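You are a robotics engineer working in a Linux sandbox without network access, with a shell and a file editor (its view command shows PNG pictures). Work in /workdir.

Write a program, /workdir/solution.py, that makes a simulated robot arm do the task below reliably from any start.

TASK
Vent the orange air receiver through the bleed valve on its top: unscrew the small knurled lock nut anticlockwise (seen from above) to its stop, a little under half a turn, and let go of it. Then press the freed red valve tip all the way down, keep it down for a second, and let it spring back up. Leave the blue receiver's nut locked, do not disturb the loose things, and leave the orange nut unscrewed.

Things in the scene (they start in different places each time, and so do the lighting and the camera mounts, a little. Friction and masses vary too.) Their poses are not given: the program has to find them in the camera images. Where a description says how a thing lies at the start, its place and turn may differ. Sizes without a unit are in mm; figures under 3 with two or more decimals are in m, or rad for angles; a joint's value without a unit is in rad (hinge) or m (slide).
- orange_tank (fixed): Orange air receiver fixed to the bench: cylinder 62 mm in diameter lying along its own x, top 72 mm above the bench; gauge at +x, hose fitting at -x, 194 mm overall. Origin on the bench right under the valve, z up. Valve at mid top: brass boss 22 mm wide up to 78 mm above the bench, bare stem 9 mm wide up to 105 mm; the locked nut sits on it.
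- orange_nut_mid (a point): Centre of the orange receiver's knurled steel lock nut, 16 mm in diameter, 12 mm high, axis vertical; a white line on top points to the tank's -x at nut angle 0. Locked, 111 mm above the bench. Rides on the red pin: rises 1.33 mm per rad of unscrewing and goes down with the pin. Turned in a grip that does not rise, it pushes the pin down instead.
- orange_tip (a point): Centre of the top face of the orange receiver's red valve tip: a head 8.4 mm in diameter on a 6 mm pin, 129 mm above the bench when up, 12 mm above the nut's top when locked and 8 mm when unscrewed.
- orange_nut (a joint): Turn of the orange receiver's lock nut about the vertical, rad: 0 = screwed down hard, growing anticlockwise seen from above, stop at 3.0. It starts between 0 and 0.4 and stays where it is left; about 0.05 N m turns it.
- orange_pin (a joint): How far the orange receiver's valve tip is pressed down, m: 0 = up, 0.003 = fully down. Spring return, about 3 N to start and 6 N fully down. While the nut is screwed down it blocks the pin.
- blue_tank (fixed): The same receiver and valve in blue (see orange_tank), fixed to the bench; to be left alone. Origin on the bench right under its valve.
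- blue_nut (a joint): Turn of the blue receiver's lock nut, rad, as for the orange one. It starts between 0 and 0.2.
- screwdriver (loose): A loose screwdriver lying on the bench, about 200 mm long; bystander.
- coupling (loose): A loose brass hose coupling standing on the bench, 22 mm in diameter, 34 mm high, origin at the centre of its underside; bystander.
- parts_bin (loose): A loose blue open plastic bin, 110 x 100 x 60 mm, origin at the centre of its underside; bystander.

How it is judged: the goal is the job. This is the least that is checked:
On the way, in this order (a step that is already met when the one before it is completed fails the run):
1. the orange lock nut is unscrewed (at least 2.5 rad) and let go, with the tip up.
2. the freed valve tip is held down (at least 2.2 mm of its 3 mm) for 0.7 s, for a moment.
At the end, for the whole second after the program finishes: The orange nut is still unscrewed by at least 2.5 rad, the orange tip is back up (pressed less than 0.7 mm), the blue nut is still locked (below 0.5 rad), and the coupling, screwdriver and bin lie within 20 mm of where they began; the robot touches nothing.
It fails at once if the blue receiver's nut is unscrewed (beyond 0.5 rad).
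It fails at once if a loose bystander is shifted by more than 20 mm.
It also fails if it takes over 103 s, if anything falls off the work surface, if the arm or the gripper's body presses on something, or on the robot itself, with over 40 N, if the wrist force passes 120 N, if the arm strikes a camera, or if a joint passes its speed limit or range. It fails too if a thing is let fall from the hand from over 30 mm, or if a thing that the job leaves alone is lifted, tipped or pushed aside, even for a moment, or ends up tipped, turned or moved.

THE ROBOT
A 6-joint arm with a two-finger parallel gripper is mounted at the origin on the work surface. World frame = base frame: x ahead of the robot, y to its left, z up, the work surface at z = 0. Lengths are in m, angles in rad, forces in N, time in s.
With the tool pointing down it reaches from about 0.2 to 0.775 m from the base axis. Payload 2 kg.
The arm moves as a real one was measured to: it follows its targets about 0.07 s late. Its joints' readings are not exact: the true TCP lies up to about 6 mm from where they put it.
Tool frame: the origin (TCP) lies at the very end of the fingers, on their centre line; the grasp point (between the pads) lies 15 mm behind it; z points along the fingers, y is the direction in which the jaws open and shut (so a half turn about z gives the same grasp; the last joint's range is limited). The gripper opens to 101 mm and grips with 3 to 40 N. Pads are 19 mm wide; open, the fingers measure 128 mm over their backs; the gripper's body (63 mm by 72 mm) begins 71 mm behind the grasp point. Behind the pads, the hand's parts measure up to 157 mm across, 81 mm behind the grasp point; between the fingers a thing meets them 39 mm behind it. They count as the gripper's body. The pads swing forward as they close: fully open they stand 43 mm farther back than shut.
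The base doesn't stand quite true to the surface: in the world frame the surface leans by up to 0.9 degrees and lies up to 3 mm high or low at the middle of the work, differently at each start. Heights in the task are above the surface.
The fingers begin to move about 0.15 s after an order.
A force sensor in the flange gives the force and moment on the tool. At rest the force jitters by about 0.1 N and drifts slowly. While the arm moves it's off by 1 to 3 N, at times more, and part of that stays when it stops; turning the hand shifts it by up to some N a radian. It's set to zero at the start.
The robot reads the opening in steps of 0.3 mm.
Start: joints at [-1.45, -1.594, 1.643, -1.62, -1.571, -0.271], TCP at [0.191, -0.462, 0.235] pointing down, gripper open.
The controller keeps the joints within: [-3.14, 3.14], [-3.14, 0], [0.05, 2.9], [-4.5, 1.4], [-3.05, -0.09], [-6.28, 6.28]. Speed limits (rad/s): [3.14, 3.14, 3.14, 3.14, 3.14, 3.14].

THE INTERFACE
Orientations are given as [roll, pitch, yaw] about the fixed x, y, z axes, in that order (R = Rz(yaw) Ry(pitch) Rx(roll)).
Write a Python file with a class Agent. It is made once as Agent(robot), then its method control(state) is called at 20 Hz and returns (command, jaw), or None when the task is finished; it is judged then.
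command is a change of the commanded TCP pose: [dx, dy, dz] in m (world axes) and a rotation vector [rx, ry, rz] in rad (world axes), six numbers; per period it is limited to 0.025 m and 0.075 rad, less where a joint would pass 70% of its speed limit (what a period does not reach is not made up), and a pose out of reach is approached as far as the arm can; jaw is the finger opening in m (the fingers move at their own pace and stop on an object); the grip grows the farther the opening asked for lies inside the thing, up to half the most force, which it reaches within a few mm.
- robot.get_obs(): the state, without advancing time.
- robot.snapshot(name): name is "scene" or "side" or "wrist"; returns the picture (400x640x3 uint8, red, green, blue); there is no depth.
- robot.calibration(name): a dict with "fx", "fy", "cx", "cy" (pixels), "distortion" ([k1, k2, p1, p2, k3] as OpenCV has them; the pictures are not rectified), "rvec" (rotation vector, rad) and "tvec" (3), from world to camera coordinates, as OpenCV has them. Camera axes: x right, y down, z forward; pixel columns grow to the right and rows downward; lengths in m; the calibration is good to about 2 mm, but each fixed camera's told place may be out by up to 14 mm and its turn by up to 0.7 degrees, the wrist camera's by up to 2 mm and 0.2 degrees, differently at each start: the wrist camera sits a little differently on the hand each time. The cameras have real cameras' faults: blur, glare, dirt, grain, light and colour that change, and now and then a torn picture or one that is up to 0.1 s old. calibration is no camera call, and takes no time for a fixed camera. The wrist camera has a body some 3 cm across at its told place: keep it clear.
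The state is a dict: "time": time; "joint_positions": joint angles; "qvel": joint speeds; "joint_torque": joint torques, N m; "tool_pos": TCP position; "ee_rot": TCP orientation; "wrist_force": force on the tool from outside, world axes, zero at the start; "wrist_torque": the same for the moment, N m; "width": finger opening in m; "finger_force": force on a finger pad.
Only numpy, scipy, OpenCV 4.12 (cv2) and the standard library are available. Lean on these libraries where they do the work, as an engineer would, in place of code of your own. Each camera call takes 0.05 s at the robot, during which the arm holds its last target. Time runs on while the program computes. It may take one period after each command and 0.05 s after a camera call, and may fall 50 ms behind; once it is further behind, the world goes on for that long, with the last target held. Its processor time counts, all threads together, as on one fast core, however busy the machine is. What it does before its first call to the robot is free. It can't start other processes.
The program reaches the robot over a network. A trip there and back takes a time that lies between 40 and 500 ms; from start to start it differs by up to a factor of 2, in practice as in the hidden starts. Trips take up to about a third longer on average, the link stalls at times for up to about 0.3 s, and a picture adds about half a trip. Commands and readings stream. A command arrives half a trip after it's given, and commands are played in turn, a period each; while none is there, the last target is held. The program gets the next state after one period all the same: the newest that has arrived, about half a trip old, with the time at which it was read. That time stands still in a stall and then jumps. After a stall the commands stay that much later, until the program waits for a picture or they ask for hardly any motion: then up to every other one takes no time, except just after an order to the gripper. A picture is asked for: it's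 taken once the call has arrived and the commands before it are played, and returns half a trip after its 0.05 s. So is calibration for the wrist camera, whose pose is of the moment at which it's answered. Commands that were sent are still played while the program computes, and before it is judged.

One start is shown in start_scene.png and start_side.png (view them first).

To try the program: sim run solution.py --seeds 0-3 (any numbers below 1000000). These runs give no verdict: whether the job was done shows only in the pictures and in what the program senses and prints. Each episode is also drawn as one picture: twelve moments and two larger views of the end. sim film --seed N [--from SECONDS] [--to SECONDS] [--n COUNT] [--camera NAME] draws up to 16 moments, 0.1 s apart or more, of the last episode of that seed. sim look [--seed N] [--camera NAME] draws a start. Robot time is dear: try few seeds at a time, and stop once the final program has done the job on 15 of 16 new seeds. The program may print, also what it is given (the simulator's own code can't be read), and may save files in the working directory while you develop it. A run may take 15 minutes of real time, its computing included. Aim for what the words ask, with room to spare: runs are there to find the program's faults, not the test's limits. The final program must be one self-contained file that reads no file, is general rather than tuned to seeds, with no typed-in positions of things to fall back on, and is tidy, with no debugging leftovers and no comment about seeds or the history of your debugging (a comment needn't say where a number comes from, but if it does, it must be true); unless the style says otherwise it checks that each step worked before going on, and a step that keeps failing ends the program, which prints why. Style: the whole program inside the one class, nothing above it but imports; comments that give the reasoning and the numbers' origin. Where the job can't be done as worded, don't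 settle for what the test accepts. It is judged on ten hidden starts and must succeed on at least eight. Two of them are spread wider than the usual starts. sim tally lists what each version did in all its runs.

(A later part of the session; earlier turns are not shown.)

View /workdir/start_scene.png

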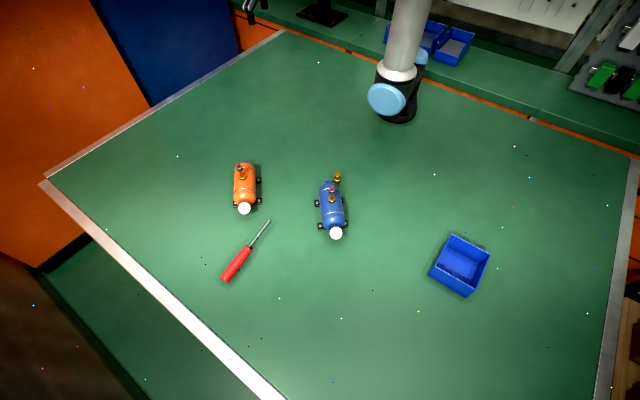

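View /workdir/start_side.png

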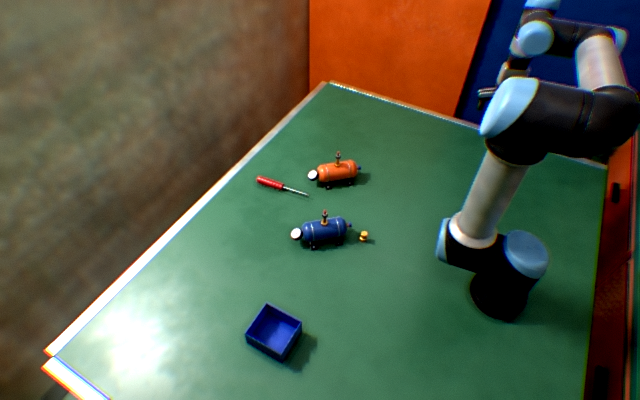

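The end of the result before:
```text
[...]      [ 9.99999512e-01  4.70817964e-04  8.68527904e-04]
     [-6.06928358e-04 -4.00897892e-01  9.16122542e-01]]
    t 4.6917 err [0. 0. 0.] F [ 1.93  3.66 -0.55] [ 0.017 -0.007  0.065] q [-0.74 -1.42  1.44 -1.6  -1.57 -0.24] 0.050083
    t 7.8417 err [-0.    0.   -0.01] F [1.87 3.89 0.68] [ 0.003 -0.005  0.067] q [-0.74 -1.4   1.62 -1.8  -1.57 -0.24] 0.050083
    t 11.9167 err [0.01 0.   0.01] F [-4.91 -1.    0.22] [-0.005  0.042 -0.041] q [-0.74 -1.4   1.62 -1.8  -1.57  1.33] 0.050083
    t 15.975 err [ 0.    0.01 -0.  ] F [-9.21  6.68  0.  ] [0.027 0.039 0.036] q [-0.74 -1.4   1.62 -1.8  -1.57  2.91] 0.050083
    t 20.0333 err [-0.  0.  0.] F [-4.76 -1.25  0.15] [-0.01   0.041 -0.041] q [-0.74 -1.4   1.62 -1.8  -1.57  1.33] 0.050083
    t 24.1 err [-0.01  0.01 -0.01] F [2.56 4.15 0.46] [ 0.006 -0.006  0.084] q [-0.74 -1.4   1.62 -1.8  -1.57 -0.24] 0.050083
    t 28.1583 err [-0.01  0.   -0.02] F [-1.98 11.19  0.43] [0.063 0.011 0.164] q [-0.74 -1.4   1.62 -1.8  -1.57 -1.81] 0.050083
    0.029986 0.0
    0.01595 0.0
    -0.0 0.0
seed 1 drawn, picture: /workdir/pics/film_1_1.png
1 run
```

```bash
cd /workdir; cat > dev/v.py <<'EOF'
import pickle,sys,cv2,numpy as np,glob
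from scipy.spatial.transform import Rotation as Ro
sh,log=pickle.load(open(sys.argv[1],'rb'))
ims=[s['im'][...,::-1] for s in sh if s['n']=='wrist']
for s in sh:
    if s['n']=='wrist':
        c=s['c'];o=s['o'];R=Ro.from_euler('xyz',o['ee_rot']);Rc=Ro.from_rotvec(c['rvec']); C=-Rc.inv().apply(c['tvec'])
        print(o['time'],np.round(R.inv().apply(C-o['tool_pos'])*1e3,2),np.round((R.inv()*Rc.inv()).as_rotvec(),4),o['width'])
ims=ims[1:]
while len(ims)%3: ims.append(ims[0]*0)
cv2.imwrite('pics/v.png',np.vstack([np.hstack(ims[i:i+3]) for i in range(0,len(ims),3)]))
EOF
python3 dev/v.py data/ex_*.pkl
```

View /workdir/pics/v.png

View /workdir/pics/film_1_1.png

```text
1.6417 [  91.72   -2.81 -173.37] [-0.3241 -0.3229  1.5458] 0.100804
5.5 [  91.72   -2.81 -173.37] [-0.3241 -0.3229  1.5458] 0.050083
8.6583 [  91.71   -2.81 -173.38] [-0.3241 -0.3229  1.5458] 0.050083
12.7167 [  91.72   -2.81 -173.38] [-0.3241 -0.3229  1.5458] 0.050083
16.7833 [  91.72   -2.82 -173.37] [-0.3241 -0.3229  1.5458] 0.050083
20.85 [  91.72   -2.81 -173.37] [-0.3241 -0.3229  1.5459] 0.050083
24.9333 [  91.72   -2.82 -173.37] [-0.3241 -0.3229  1.5458] 0.050083
28.9917 [  91.72   -2.81 -173.37] [-0.3241 -0.3229  1.5458] 0.050083
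31.3083 [  91.72   -2.81 -173.37] [-0.3241 -0.3229  1.5458] 0.029986
33.6167 [  91.72   -2.81 -173.37] [-0.3241 -0.3229  1.5458] 0.01595
35.925 [  91.71   -2.81 -173.37] [-0.3241 -0.3229  1.5458] -0.0
```

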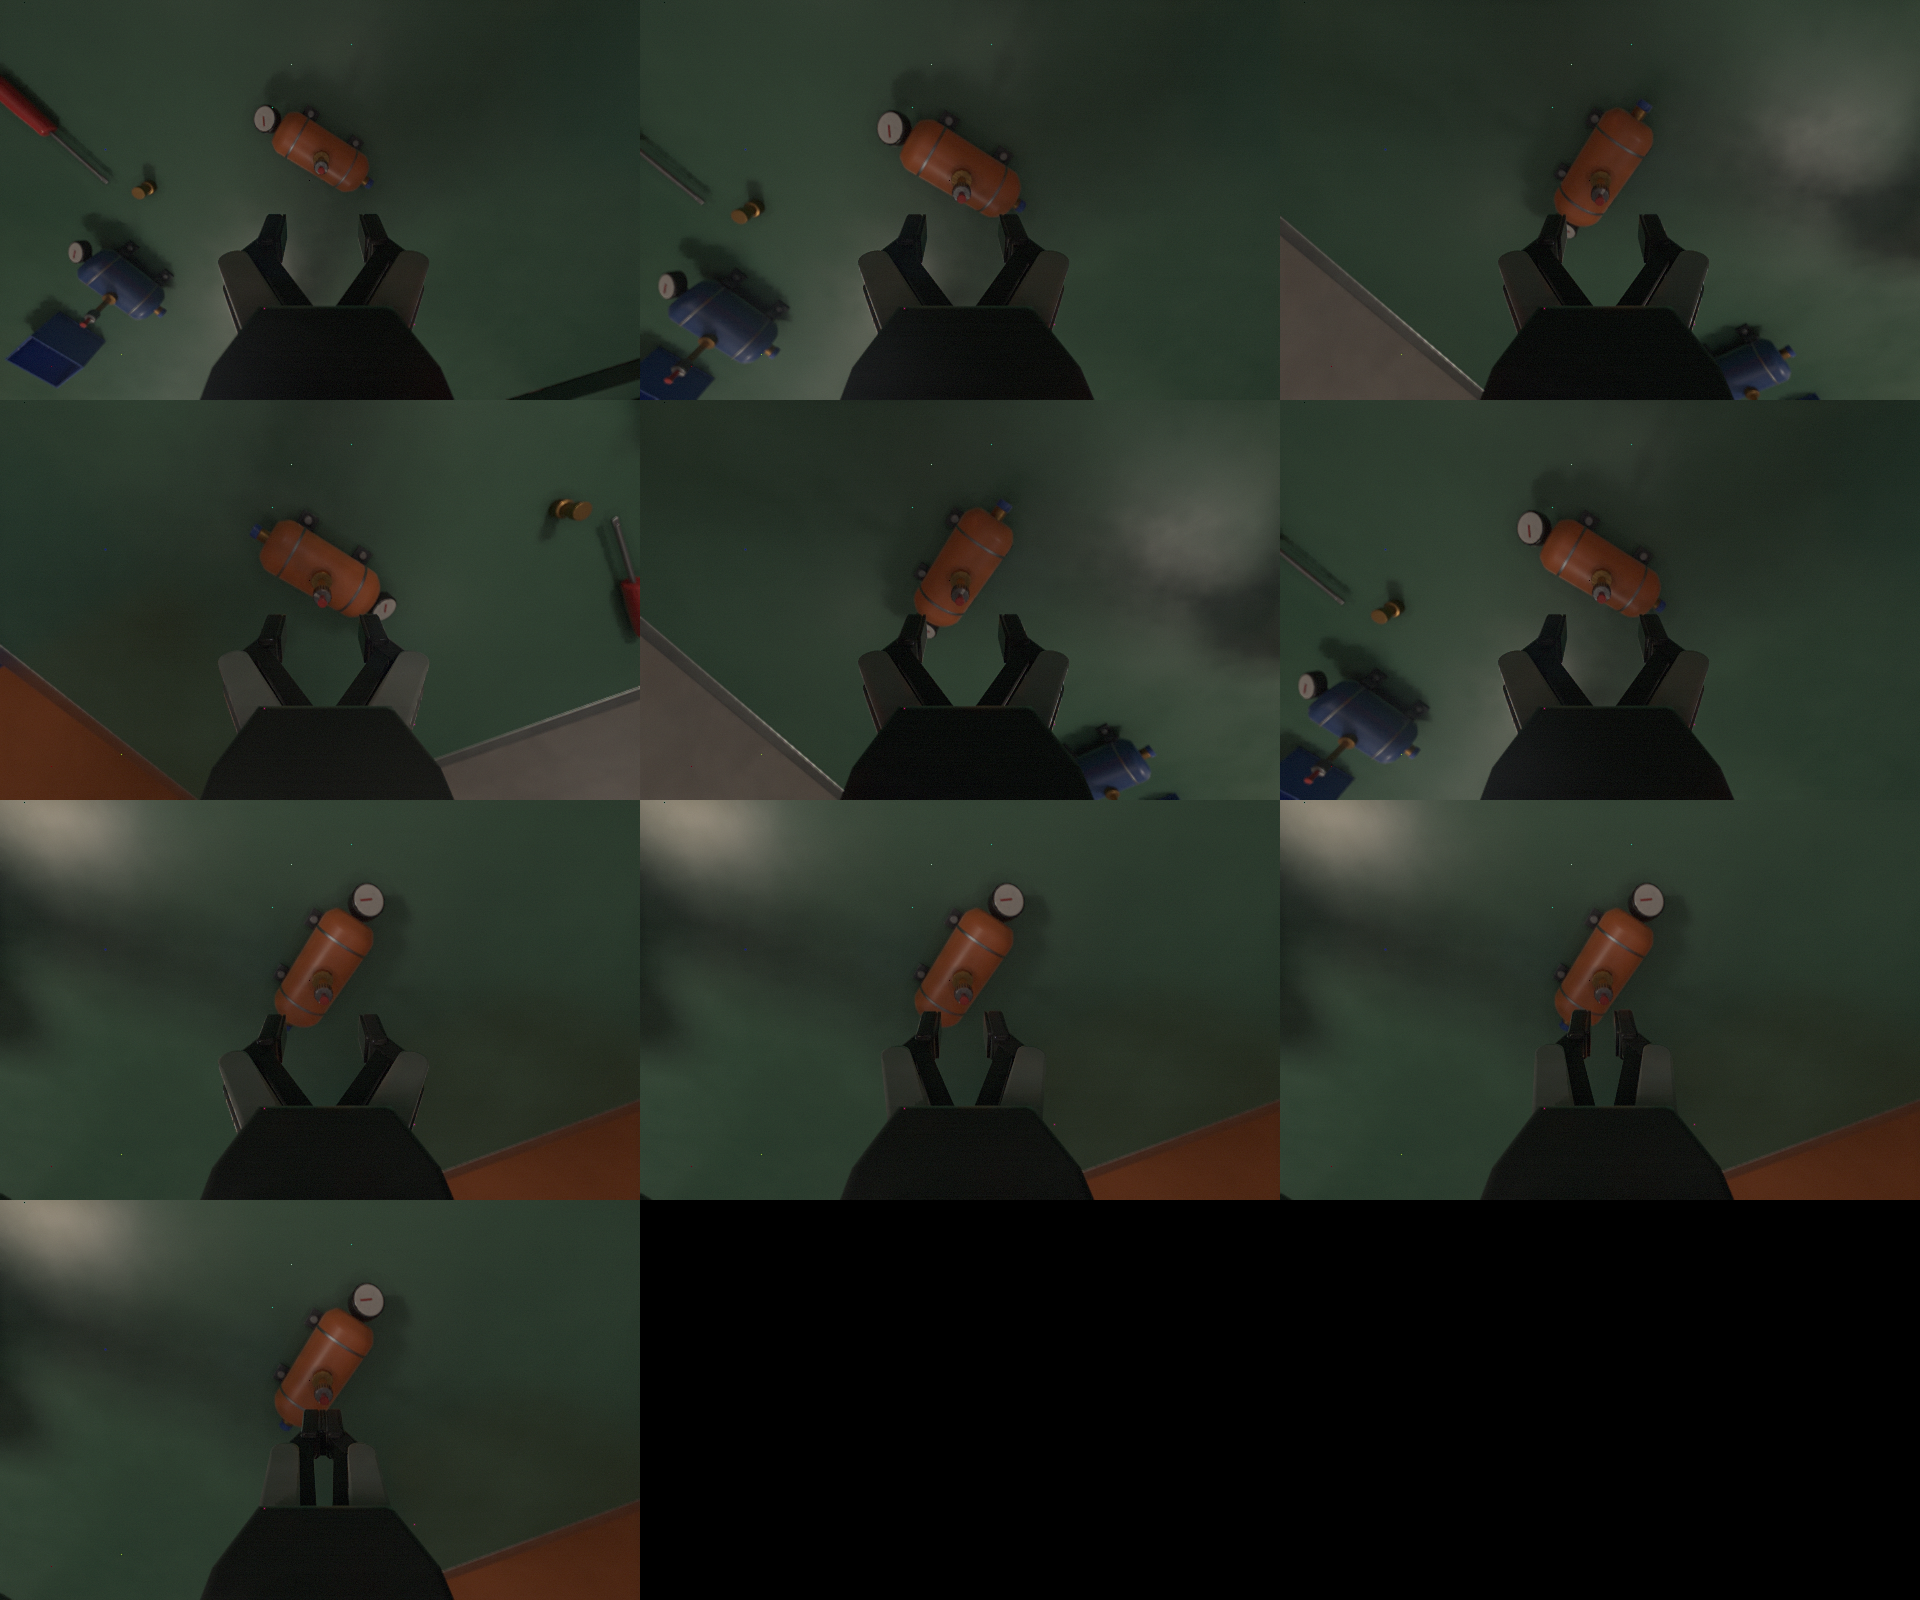

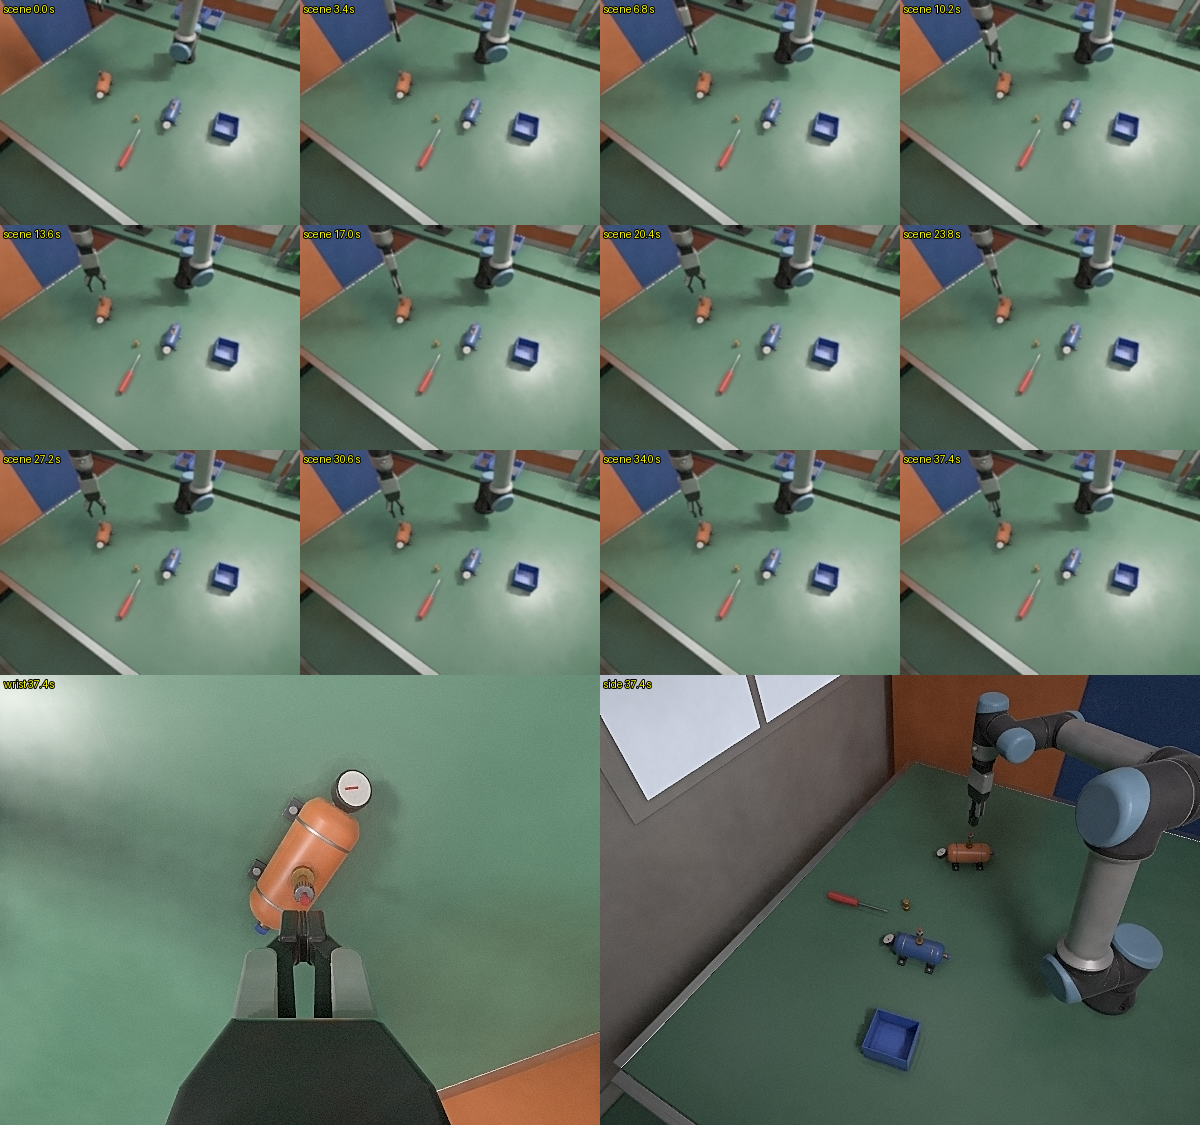

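```bash
cd /workdir; cat > dev/z.py <<'EOF'
import pickle,sys,cv2,numpy as np,glob
sh,log=pickle.load(open(sys.argv[1],'rb'))
ims=[s['im'][...,::-1] for s in sh if s['n']=='wrist'][1:]
out=[]
for i,im in enumerate(ims):
    v=165 if i==0 else 192
    c=im[v-25:v+25,297:347].astype('f4')*2
    out.append(cv2.resize(np.clip(c,0,255).astype('u1'),None,fx=7,fy=7,interpolation=cv2.INTER_CUBIC))
while len(out)%5: out.append(out[0]*0)
cv2.imwrite('pics/v.png',np.vstack([np.hstack(out[i:i+5]) for i in range(0,len(out),5)]))
import numpy as np
np.set_printoptions(precision=2,suppress=True,linewidth=200)
for l in log[100:260:3]: print('%.2f'%l['time'],l['tool_pos']*1e3,'%.3f'%l['ee_rot'][2],l['wrist_force'],l['wrist_torque']*100,l.get('cmd')[[2,5]]*1e3)
EOF
python3 dev/z.py data/ex_*.pkl
```

View /workdir/pics/v.png

```text
9.26 [ 502.   -274.    159.99] -0.540 [2.22 3.97 0.7 ] [ 0.42 -1.09  7.32] [  0.   -39.14]
9.42 [ 502.   -273.99  159.99] -0.611 [ 1.97  3.36 -0.14] [1.08 0.44 6.55] [  0.   -44.31]
9.56 [ 502.01 -273.99  160.  ] -0.699 [2.37 3.18 0.75] [0.18 0.   6.24] [  0.   -47.85]
9.72 [ 502.   -273.99  160.  ] -0.819 [1.55 2.33 0.79] [-0.37  0.33  4.14] [  0.   -49.76]
9.87 [ 501.99 -274.    159.98] -0.950 [1.33 1.14 0.09] [ 2.13 -0.65  2.86] [  0.   -50.03]
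10.01 [ 502.   -273.99  160.  ] -1.084 [1.02 0.85 0.42] [-0.36  2.38  2.91] [  0.   -48.67]
10.16 [ 502.   -273.99  160.01] -1.233 [-0.02 -0.37  0.98] [-0.79  0.42  0.17] [  0.   -45.68]
10.31 [ 501.99 -274.    160.  ] -1.383 [ 0.07 -0.44  0.35] [-2.16  0.81 -0.34] [  0.   -41.05]
10.47 [ 501.99 -274.    159.99] -1.537 [-1.22 -0.25  0.49] [-1.74  2.35 -2.07] [  0.   -34.78]
10.62 [ 502.   -274.    159.99] -1.675 [-1.69 -0.95 -0.32] [-0.81  2.81 -2.34] [  0.   -26.89]
10.76 [ 502.01 -274.01  160.01] -1.794 [-3.49 -0.83 -0.31] [ 0.83  3.19 -3.17] [  0.   -17.35]
10.91 [ 502.   -274.01  160.01] -1.901 [-3.8  -0.47  0.34] [-0.94  2.83 -4.2 ] [ 0.   -6.19]
11.06 [ 502.   -274.    160.01] -1.986 [-4.73 -0.25  0.45] [-0.1   2.19 -4.87] [0. 0.]
11.21 [ 501.99 -274.    159.99] -2.044 [-4.95 -1.17  0.6 ] [-0.95  3.69 -5.37] [0. 0.]
11.35 [ 502.   -274.    160.01] -2.068 [-4.68 -0.86 -0.02] [-0.59  4.46 -4.79] [0. 0.]
11.51 [ 502. -274.  160.] -2.070 [-4.62 -1.1   0.2 ] [-0.97  4.46 -4.59] [0. 0.]
11.67 [ 501.99 -274.    159.98] -2.070 [-4.66 -1.17  0.07] [-0.98  3.07 -4.04] [0. 0.]
11.81 [ 502.   -274.    160.01] -2.070 [-4.79 -1.05  0.11] [-1.96  3.49 -5.27] [0. 0.]
12.78 [ 501.99 -274.    159.99] -2.070 [-4.67 -1.01  0.23] [-0.43  3.84 -4.11] [ 0.   -6.19]
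12.92 [ 502.   -273.99  160.  ] -2.070 [-4.88 -1.07  0.49] [-1.57  4.68 -4.05] [  0.   -17.35]
13.07 [ 501.99 -274.    159.98] -2.071 [-4.82 -0.79  0.39] [-0.13  3.86 -3.7 ] [  0.   -26.89]
13.22 [ 501.99 -274.01  160.01] -2.086 [-4.86 -1.14  0.92] [-2.38  3.65 -4.28] [  0.   -34.78]
13.37 [ 502.   -273.99  159.99] -2.134 [-4.82 -0.44  0.8 ] [-1.06  3.82 -4.11] [  0.   -41.05]
13.50 [ 502.   -274.    159.99] -2.201 [-5.95  0.12  0.92] [-0.57  4.74 -5.16] [  0.   -45.68]
13.68 [ 501.99 -274.    160.  ] -2.312 [-6.04 -0.23  0.36] [-0.33  3.83 -5.3 ] [  0.   -48.67]
13.82 [ 501.99 -274.    160.01] -2.432 [-6.16  0.6  -0.82] [-0.    4.04 -5.69] [  0.   -50.03]
13.97 [ 502.   -273.99  159.99] -2.567 [-7.5   1.19  0.82] [-0.31  5.82 -5.22] [  0.   -49.76]
14.12 [ 502.   -273.99  160.  ] -2.712 [-8.32  1.65  0.27] [ 1.4   4.41 -4.72] [  0.   -47.85]
14.27 [ 501.99 -274.    159.99] -2.853 [-9.06  1.94  0.49] [ 0.51  4.51 -2.75] [  0.   -44.31]
14.43 [ 501.99 -274.    159.99] -3.011 [-8.77  3.16 -0.39] [ 2.08  4.31 -3.72] [  0.   -39.14]
14.57 [ 501.99 -273.99  160.  ] 3.128 [-9.5   4.65  0.13] [ 1.45  6.02 -0.57] [  0.   -32.33]
14.72 [ 501.99 -273.99  159.99] 3.001 [-9.31  4.38  0.68] [ 2.87  6.3  -0.41] [  0.   -23.89]
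14.87 [ 502.01 -273.99  160.  ] 2.881 [-9.98  5.53  0.25] [2.64 6.8  0.8 ] [  0.   -13.81]
15.03 [ 502. -274.  160.] 2.775 [-9.36  4.87  0.16] [2.39 5.77 2.54] [ 0.  -2.1]
15.17 [ 502.   -273.98  159.99] 2.704 [-9.81  5.94  0.18] [1.68 6.48 3.92] [0. 0.]
15.32 [ 502.   -273.99  160.  ] 2.655 [-9.33  6.68 -0.55] [1.8  6.26 2.66] [0. 0.]
15.47 [ 502.   -274.01  160.01] 2.642 [-9.15  6.57  0.12] [2.96 5.92 4.02] [0. 0.]
15.62 [ 501.99 -273.99  159.99] 2.642 [-9.15  6.62  0.07] [3.91 5.71 2.47] [0. 0.]
15.76 [ 502.01 -274.    160.01] 2.642 [-9.26  6.64 -0.01] [2.4  4.64 3.29] [0. 0.]
15.92 [ 502.   -273.99  159.99] 2.642 [-9.19  6.78  0.09] [2.5  5.14 3.85] [0. 0.]
16.89 [ 501.99 -274.    159.99] 2.642 [-9.23  6.69  0.03] [4.02 5.97 2.87] [ 0.   10.09]
17.04 [ 501.98 -274.    159.98] 2.642 [-9.48  6.41 -0.07] [2.45 5.97 3.84] [ 0.   20.71]
17.19 [ 502.   -273.98  160.  ] 2.645 [-9.37  7.16 -0.26] [2.67 6.22 3.19] [ 0.  29.7]
17.33 [ 501.99 -274.01  160.  ] 2.670 [-9.57  6.37 -0.68] [3.24 5.93 0.8 ] [ 0.   37.05]
17.48 [ 502. -274.  160.] 2.728 [-9.03  6.47  0.07] [2.87 7.24 1.99] [ 0.   42.77]
17.63 [ 502. -274.  160.] 2.813 [-9.97  5.91 -0.01] [2.69 5.47 1.53] [ 0.   46.86]
17.79 [ 501.99 -273.99  160.  ] 2.928 [-9.31  5.67  0.6 ] [ 3.86  6.6  -0.95] [ 0.   49.31]
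17.93 [ 501.99 -274.01  160.  ] 3.040 [-9.55  4.57  0.26] [ 2.28  5.54 -0.47] [ 0.   50.12]
18.09 [ 502.01 -273.99  160.  ] -3.089 [-8.61  3.17  0.28] [ 1.51  6.05 -3.11] [ 0.   49.31]
18.24 [ 502. -274.  160.] -2.949 [-8.42  2.78  0.89] [ 0.8   6.1  -2.24] [ 0.   46.86]
18.39 [ 501.99 -274.    160.  ] -2.800 [-7.95  1.94  0.52] [ 1.68  5.33 -3.37] [ 0.   42.77]
18.53 [ 502.   -274.    159.99] -2.660 [-8.37  1.11  1.19] [ 0.29  6.4  -3.91] [ 0.   37.05]
18.68 [ 502. -274.  160.] -2.518 [-7.1   0.16  0.39] [-0.14  4.08 -5.28] [ 0.  29.7]
18.84 [ 502.   -273.99  159.99] -2.381 [-6.94  0.06  0.71] [-0.95  5.   -3.63] [ 0.   20.71]
```

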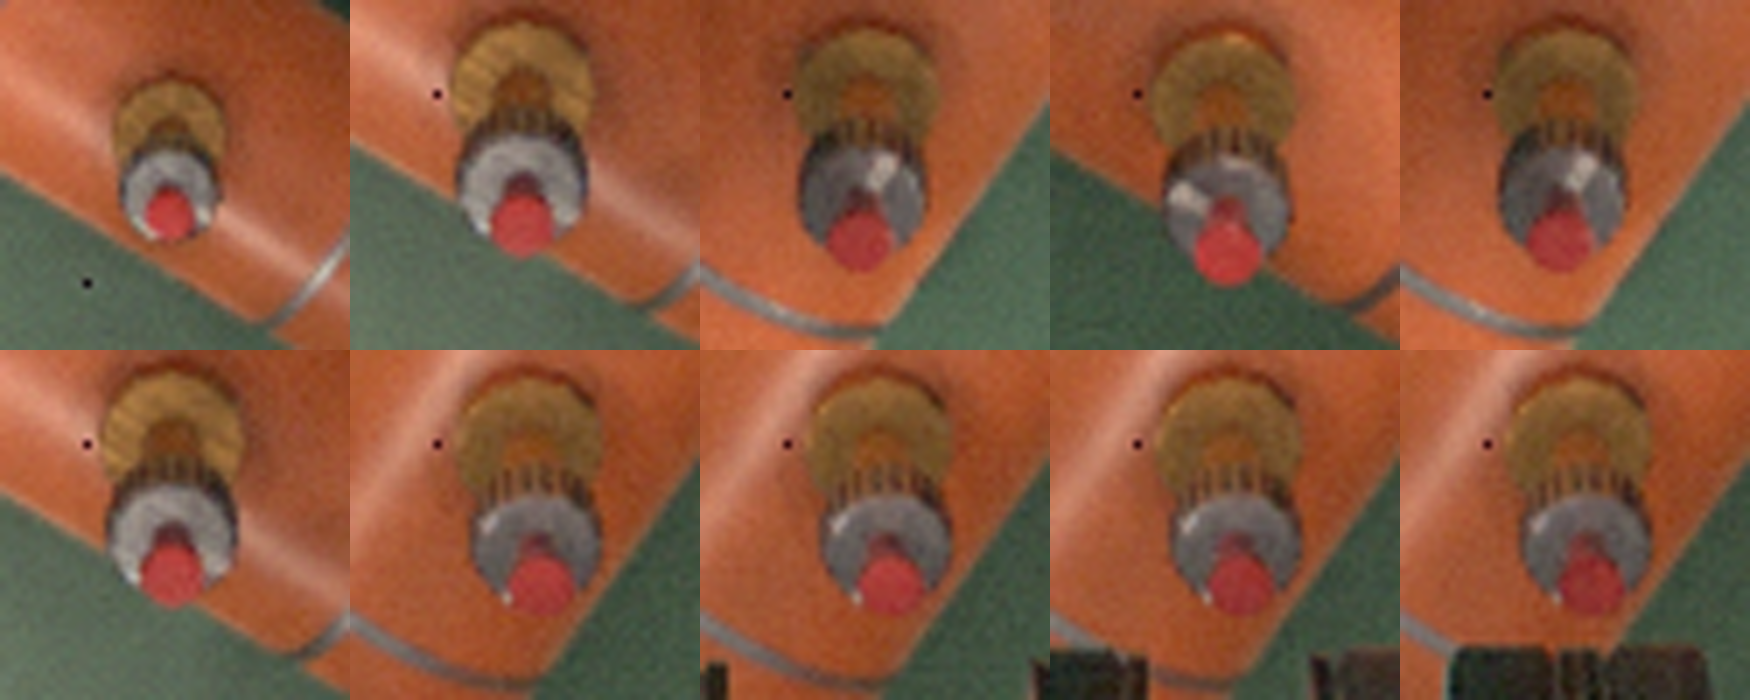

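```bash
cd /workdir; mkdir -p data/look; for s in 0 2 3 4 5 6 7 8 9 10 11 12; do for c in scene side wrist; do f=$(sim look --seed $s --camera $c | awk '{print $2}'); cp $f data/look/${c}_$s.png; done; done
python3 - <<'EOF'
import cv2,numpy as np
for c in('scene','side','wrist'):
    ims=[cv2.resize(cv2.imread(f'data/look/{c}_{s}.png'),(480,300),interpolation=cv2.INTER_AREA) for s in (0,2,3,4,5,6,7,8,9,10,11,12)]
    cv2.imwrite(f'pics/all_{c}.png',np.vstack([np.hstack(ims[i:i+4]) for i in range(0,12,4)]))
EOF
```

View /workdir/pics/all_scene.png

View /workdir/pics/all_side.png

View /workdir/pics/all_wrist.png

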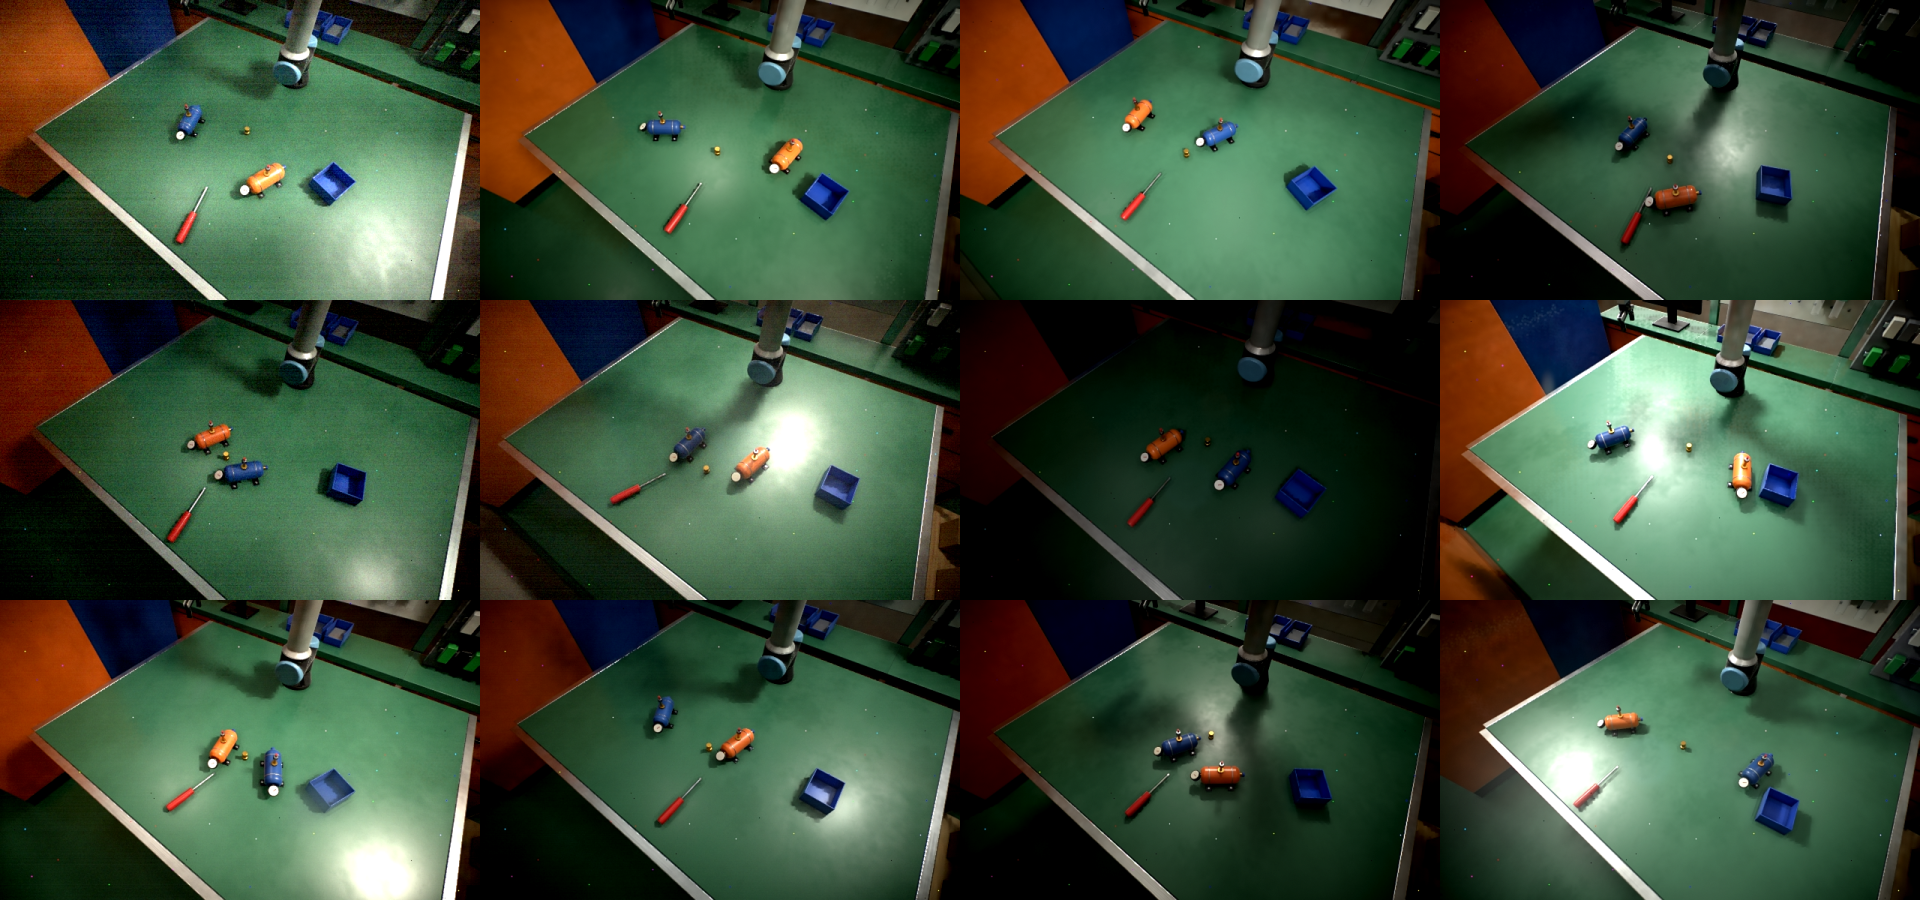

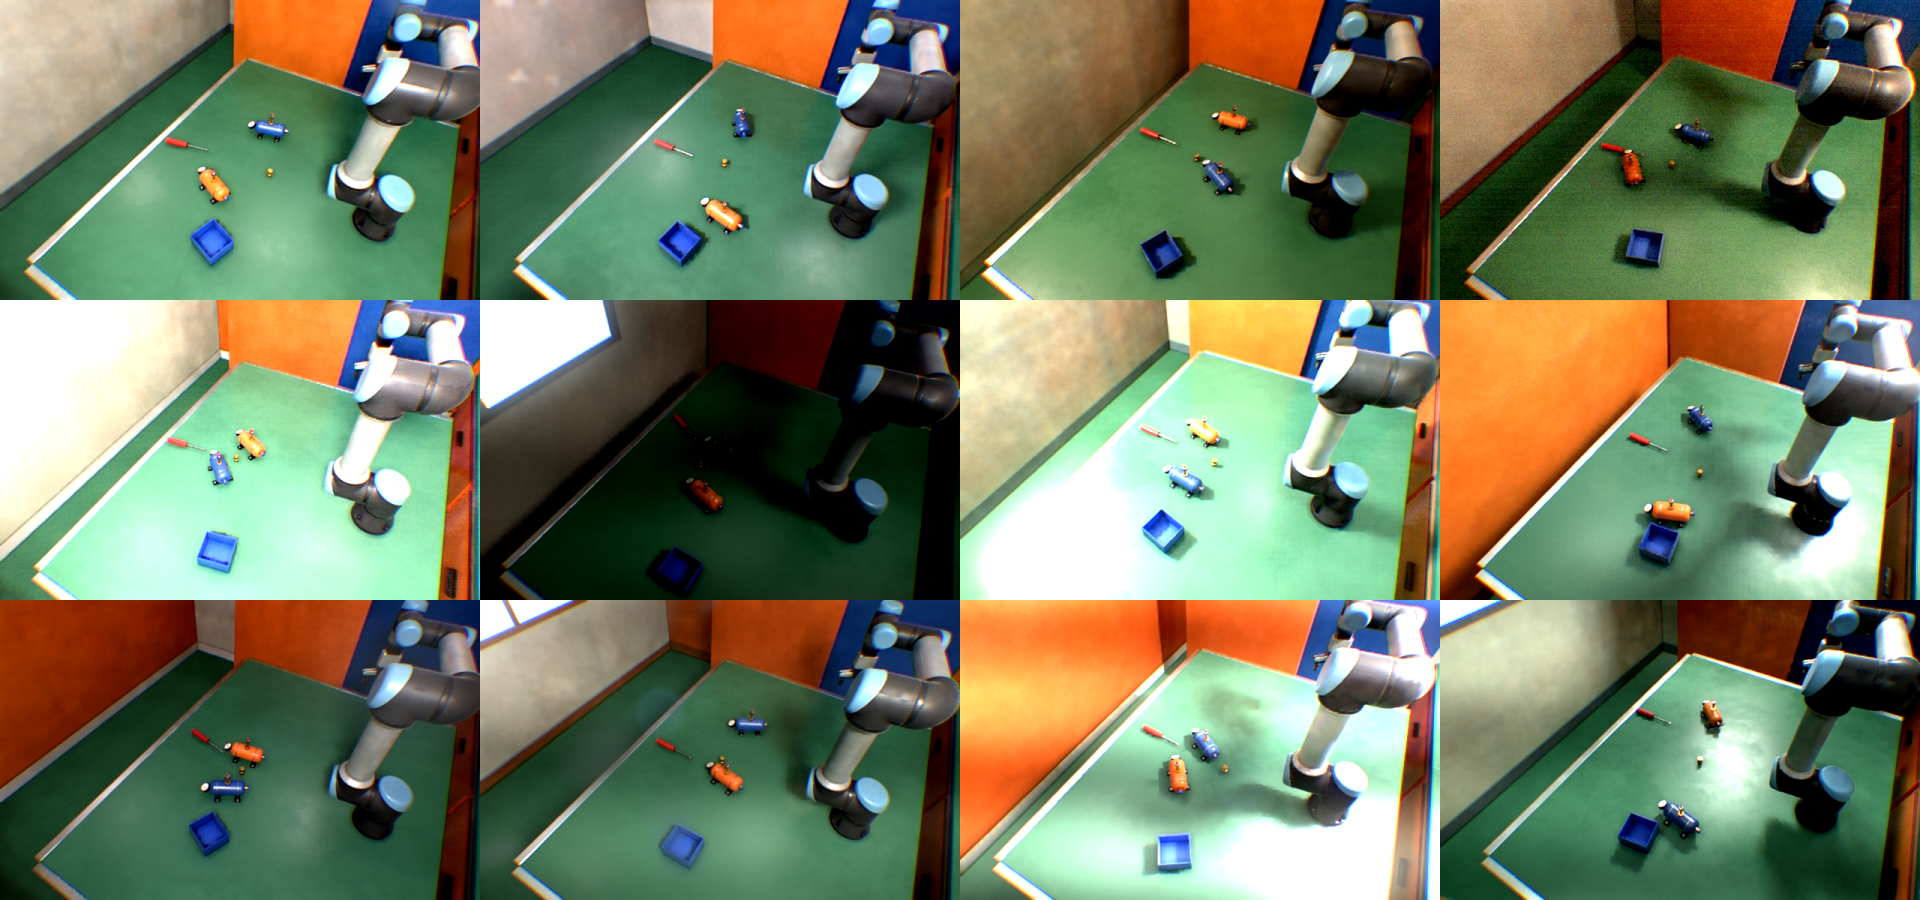

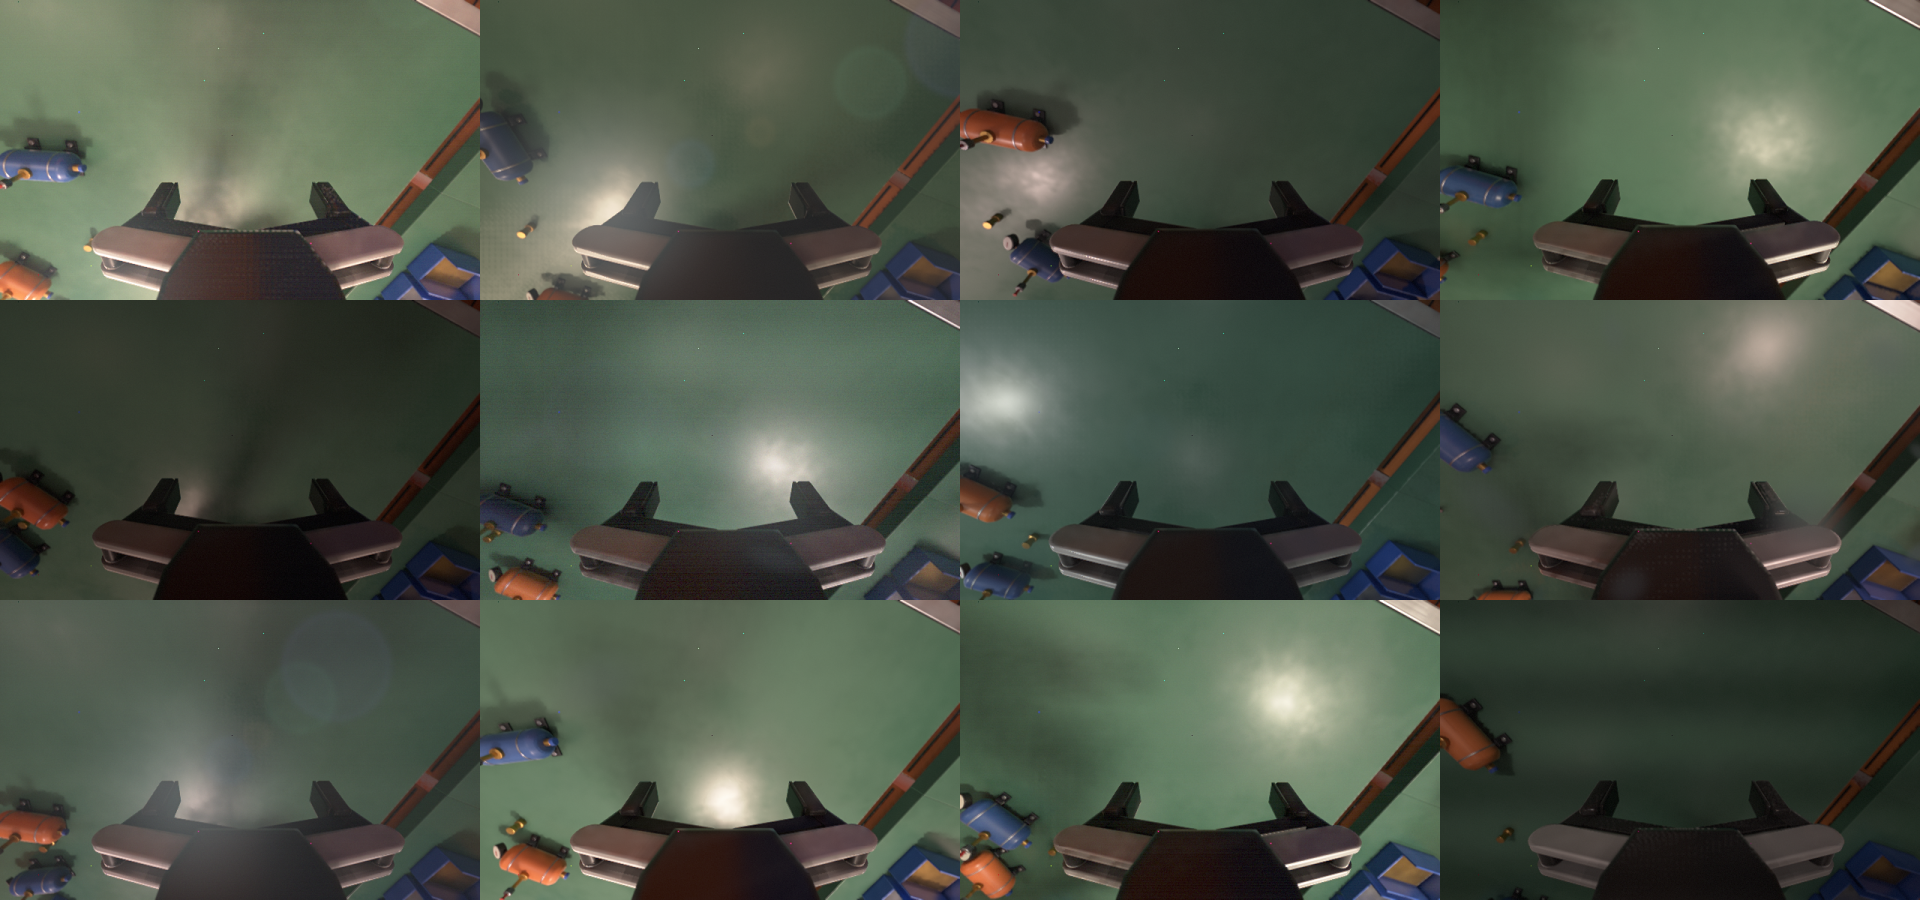

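```bash
cd /workdir; cat > solution.py <<'EOF'
import cv2
import numpy as np
from scipy.spatial.transform import Rotation


class Agent:
    DT = 0.05
    TIP_Z = 0.129
    TIP_R = 0.0042
    NUT_BELOW_TIP = 0.018
    GRASP_BACK = 0.015
    PITCH = 0.00133
    STOP = 3.0
    TANK_Z = 0.045
    TRAVEL_Z = 0.235
    LOOK_ABOVE = 0.028
    JAW_CLEAR = 0.040

    class Failed(Exception):
        pass

    def __init__(self, robot):
        self.robot = robot
        self.jaw = self.JAW_CLEAR
        self.trace = []
        self.script = self.run()

    def control(self, state):
        self.state = state
        self.trace.append(state)
        command = next(self.script, None)
        return None if command is None else (command, self.jaw)

    # ---- motion
    @staticmethod
    def wrap(angle):
        return (angle + np.pi) % (2 * np.pi) - np.pi

    @staticmethod
    def yaw_of(state):
        q = state["joint_positions"]
        return state["ee_rot"][2] + 2 * np.pi * round((q[0] - q[5] - state["ee_rot"][2]) / (2 * np.pi))

    def step(self, pos, yaw):
        command = np.r_[pos - self.pos, 0.0, 0.0, yaw - self.yaw]
        self.pos, self.yaw = np.array(pos), yaw
        return command

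    def wait(self, seconds):
        for _ in range(round(seconds / self.DT)):
            yield np.zeros(6)

    def settle(self, patience=2.0):
        for _ in range(round(patience / self.DT)):
            if (np.linalg.norm(self.state["tool_pos"] - self.pos) < 1e-4
                    and abs(self.yaw_of(self.state) - self.yaw) < 2e-3):
                return True
            yield np.zeros(6)
        return False

    def glide(self, pos, yaw=None, speed=0.2, spin=0.9):
        yaw = self.yaw if yaw is None else yaw
        def polar(p, yaw):
            return np.array([np.hypot(p[0], p[1]), np.arctan2(p[1], p[0]), p[2], yaw])
        a, b = polar(self.pos, self.yaw), polar(pos, yaw)
        d = b - a
        length = np.linalg.norm([d[0], d[1] * max(a[0], b[0]), d[2]])
        seconds = max(length / speed, abs(d[3]) / spin, abs(d[3] - d[1]) / (1.4 * spin), 0.4)
        for u in np.linspace(0, 1, int(seconds / self.DT) + 2)[1:]:
            r, bearing, z, heading = a + d * u * u * (3 - 2 * u)
            yield self.step([r * np.cos(bearing), r * np.sin(bearing), z], heading)

    def move(self, pos, yaw=None, **pace):
        yield from self.glide(pos, yaw, **pace)
        if not (yield from self.settle()):
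            raise self.Failed("the arm did not reach its target")

    # ---- vision
    @staticmethod
    def camera(cal):
        return dict(K=np.array([[cal["fx"], 0, cal["cx"]], [0, cal["fy"], cal["cy"]], [0, 0, 1]]),
                    dist=np.asarray(cal["distortion"], float), R=Rotation.from_rotvec(cal["rvec"]),
                    t=np.asarray(cal["tvec"], float))

    def wrist_view(self):
        image = self.robot.snapshot("wrist")
        hand = Rotation.from_euler("xyz", self.state["ee_rot"])
        R = self.mount["R"] * hand.inv()
        return image, dict(self.mount, R=R, t=self.mount["t"] - R.apply(self.state["tool_pos"]))

    @staticmethod
    def plan(view, centre, half, cell):
        image, cam = view
        ticks = np.arange(-round(half / cell), round(half / cell) + 1) * cell
        x, y = np.meshgrid(centre[0] + ticks, centre[1] + ticks)
        points = np.dstack([x, y, np.full_like(x, centre[2])])
        rays = cam["R"].apply(points.reshape(-1, 3)) + cam["t"]
        uv = cv2.projectPoints(rays, np.zeros(3), np.zeros(3), cam["K"], cam["dist"])[0]
        uv[np.hypot(rays[:, 0], rays[:, 1]) > 1.3 * rays[:, 2]] = -1
        uv = uv.reshape(*x.shape, 2).astype(np.float32)
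        return cv2.remap(image.astype(np.float32), uv, None, cv2.INTER_LINEAR), points

    @staticmethod
    def warm(picture):
        r, g, b = cv2.split(cv2.GaussianBlur(picture, (0, 0), 1.0))
        return ((r > 1.02 * g) & (r - b > 0.3 * r + 4)).astype(np.uint8)

    @staticmethod
    def disc(radius, cell):
        n = 2 * round(radius / cell) + 1
        return cv2.getStructuringElement(cv2.MORPH_ELLIPSE, (n, n))

    def tank_candidates(self, views):
        cell, score = 0.006, 0
        for view in views:
            picture, points = self.plan(view, (0.4, 0.0, self.TANK_Z), 0.8, cell)
            _, labels, stats, _ = cv2.connectedComponentsWithStats(self.warm(picture))
            keep = stats[:, cv2.CC_STAT_AREA] * cell ** 2 < 0.03
            keep[0] = False
            score = score + cv2.GaussianBlur(keep[labels].astype(np.float32), (0, 0), 0.025 / cell)
        reach = np.hypot(points[..., 0], points[..., 1])
        peaks = (score == cv2.dilate(score, self.disc(0.08, cell))) & (score > 0.2) & (reach > 0.2) & (reach < 0.775)
        self.dbg = np.sort(score[peaks])[::-1]
        return points[peaks][np.argsort(-score[peaks])]

    def find_tank(self, view, near):
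        cell = 0.0015
        picture, points = self.plan(view, (near[0], near[1], self.TANK_Z), 0.15, cell)
        mask = cv2.morphologyEx(self.warm(picture), cv2.MORPH_CLOSE, self.disc(0.005, cell))
        outlines = cv2.findContours(mask, cv2.RETR_EXTERNAL, cv2.CHAIN_APPROX_SIMPLE)[0]
        cv2.drawContours(mask, outlines, -1, 1, cv2.FILLED)
        mask = cv2.morphologyEx(mask, cv2.MORPH_OPEN, self.disc(0.02, cell))
        count, labels = cv2.connectedComponents(mask)
        for label in range(1, count):
            body = points[labels == label]
            spread, axes = np.linalg.eigh(np.cov(body[:, :2].T))
            width, length = np.sqrt(12 * spread)
            self.dbg = (width, length)
            if 0.04 < width < 0.08 and 0.09 < length < 0.17:
                return body.mean(0), np.arctan2(axes[1, 1], axes[0, 1]), np.median(picture[labels == label], 0)
        return None

    def find_tip(self, view, near, half):
        cell = 0.0004
        picture, points = self.plan(view, near, half, cell)
        chroma = picture - picture.mean(2, keepdims=True)
        along = self.paint - self.paint.mean()
        along /= np.linalg.norm(along)
        across = np.cross(along, np.ones(3) / np.sqrt(3))
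        red = np.clip(np.minimum(chroma @ across, chroma @ along), 0, None).astype(np.float32)
        inner = self.disc(self.TIP_R, cell).astype(np.float32)
        outer = self.disc(1.6 * self.TIP_R, cell).astype(np.float32)
        within, around = cv2.filter2D(red, -1, inner), cv2.filter2D(red, -1, outer)
        around = (around - within) / (outer.sum() - inner.sum())
        within /= inner.sum()
        _, contrast, _, (col, row) = cv2.minMaxLoc(within - around)
        self.dbg = (contrast, within[row, col], around[row, col], red)
        if contrast < 2 or around[row, col] > 0.5 * within[row, col]:
            return None
        return points[row, col]
EOF
cat > dev/t1.py <<'EOF'
import sys,pickle,glob,cv2,time,numpy as np
sys.path.insert(0,'.')
from solution import Agent,Rotation
np.set_printoptions(precision=3,suppress=True,linewidth=200)
a=Agent(None)
sh,log=pickle.load(open(glob.glob('data/ex_*.pkl')[0],'rb'))
cs=[a.camera(sh[0]['c']),a.camera(sh[1]['c'])]
for s in (0,2,3,4,5,6,7,8,9,10,11,12):
    v=[(cv2.imread(f'data/look/{c}_{s}.png')[...,::-1],k) for c,k in zip(('scene','side'),cs)]
    t=time.time(); c=a.tank_candidates(v); print(s,c[0],a.dbg,round(time.time()-t,2),end=' | ')
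    for k in v: c=a.tank_candidates([k]); print(c[:1,:2],a.dbg,end=' ')
    print()
W=[s for s in sh if s['n']=='wrist'][1:]
v=(W[0]['im'],a.camera(W[0]['c'])); c,yaw,a.paint=a.find_tank(v,[.502,-.274]); print(c,yaw,a.paint,a.dbg)
o=[]
for w in W:
    p=a.find_tip((w['im'],a.camera(w['c'])),[c[0],c[1],.129],.03); print(p*1e3,a.dbg[:3],w['o']['ee_rot'][2]); o.append(np.clip(a.dbg[3]*15,0,255).astype('u1'))
cv2.imwrite('pics/v.png',np.hstack(o))
EOF
python3 dev/t1.py
```

View /workdir/pics/v.png

```text
Traceback (most recent call last):
  File "/workdir/dev/t1.py", line 5, in <module>
    a=Agent(None)
  File "/workdir/solution.py", line 26, in __init__
    self.script = self.run()
                  ^^^^^^^^
AttributeError: 'Agent' object has no attribute 'run'
```

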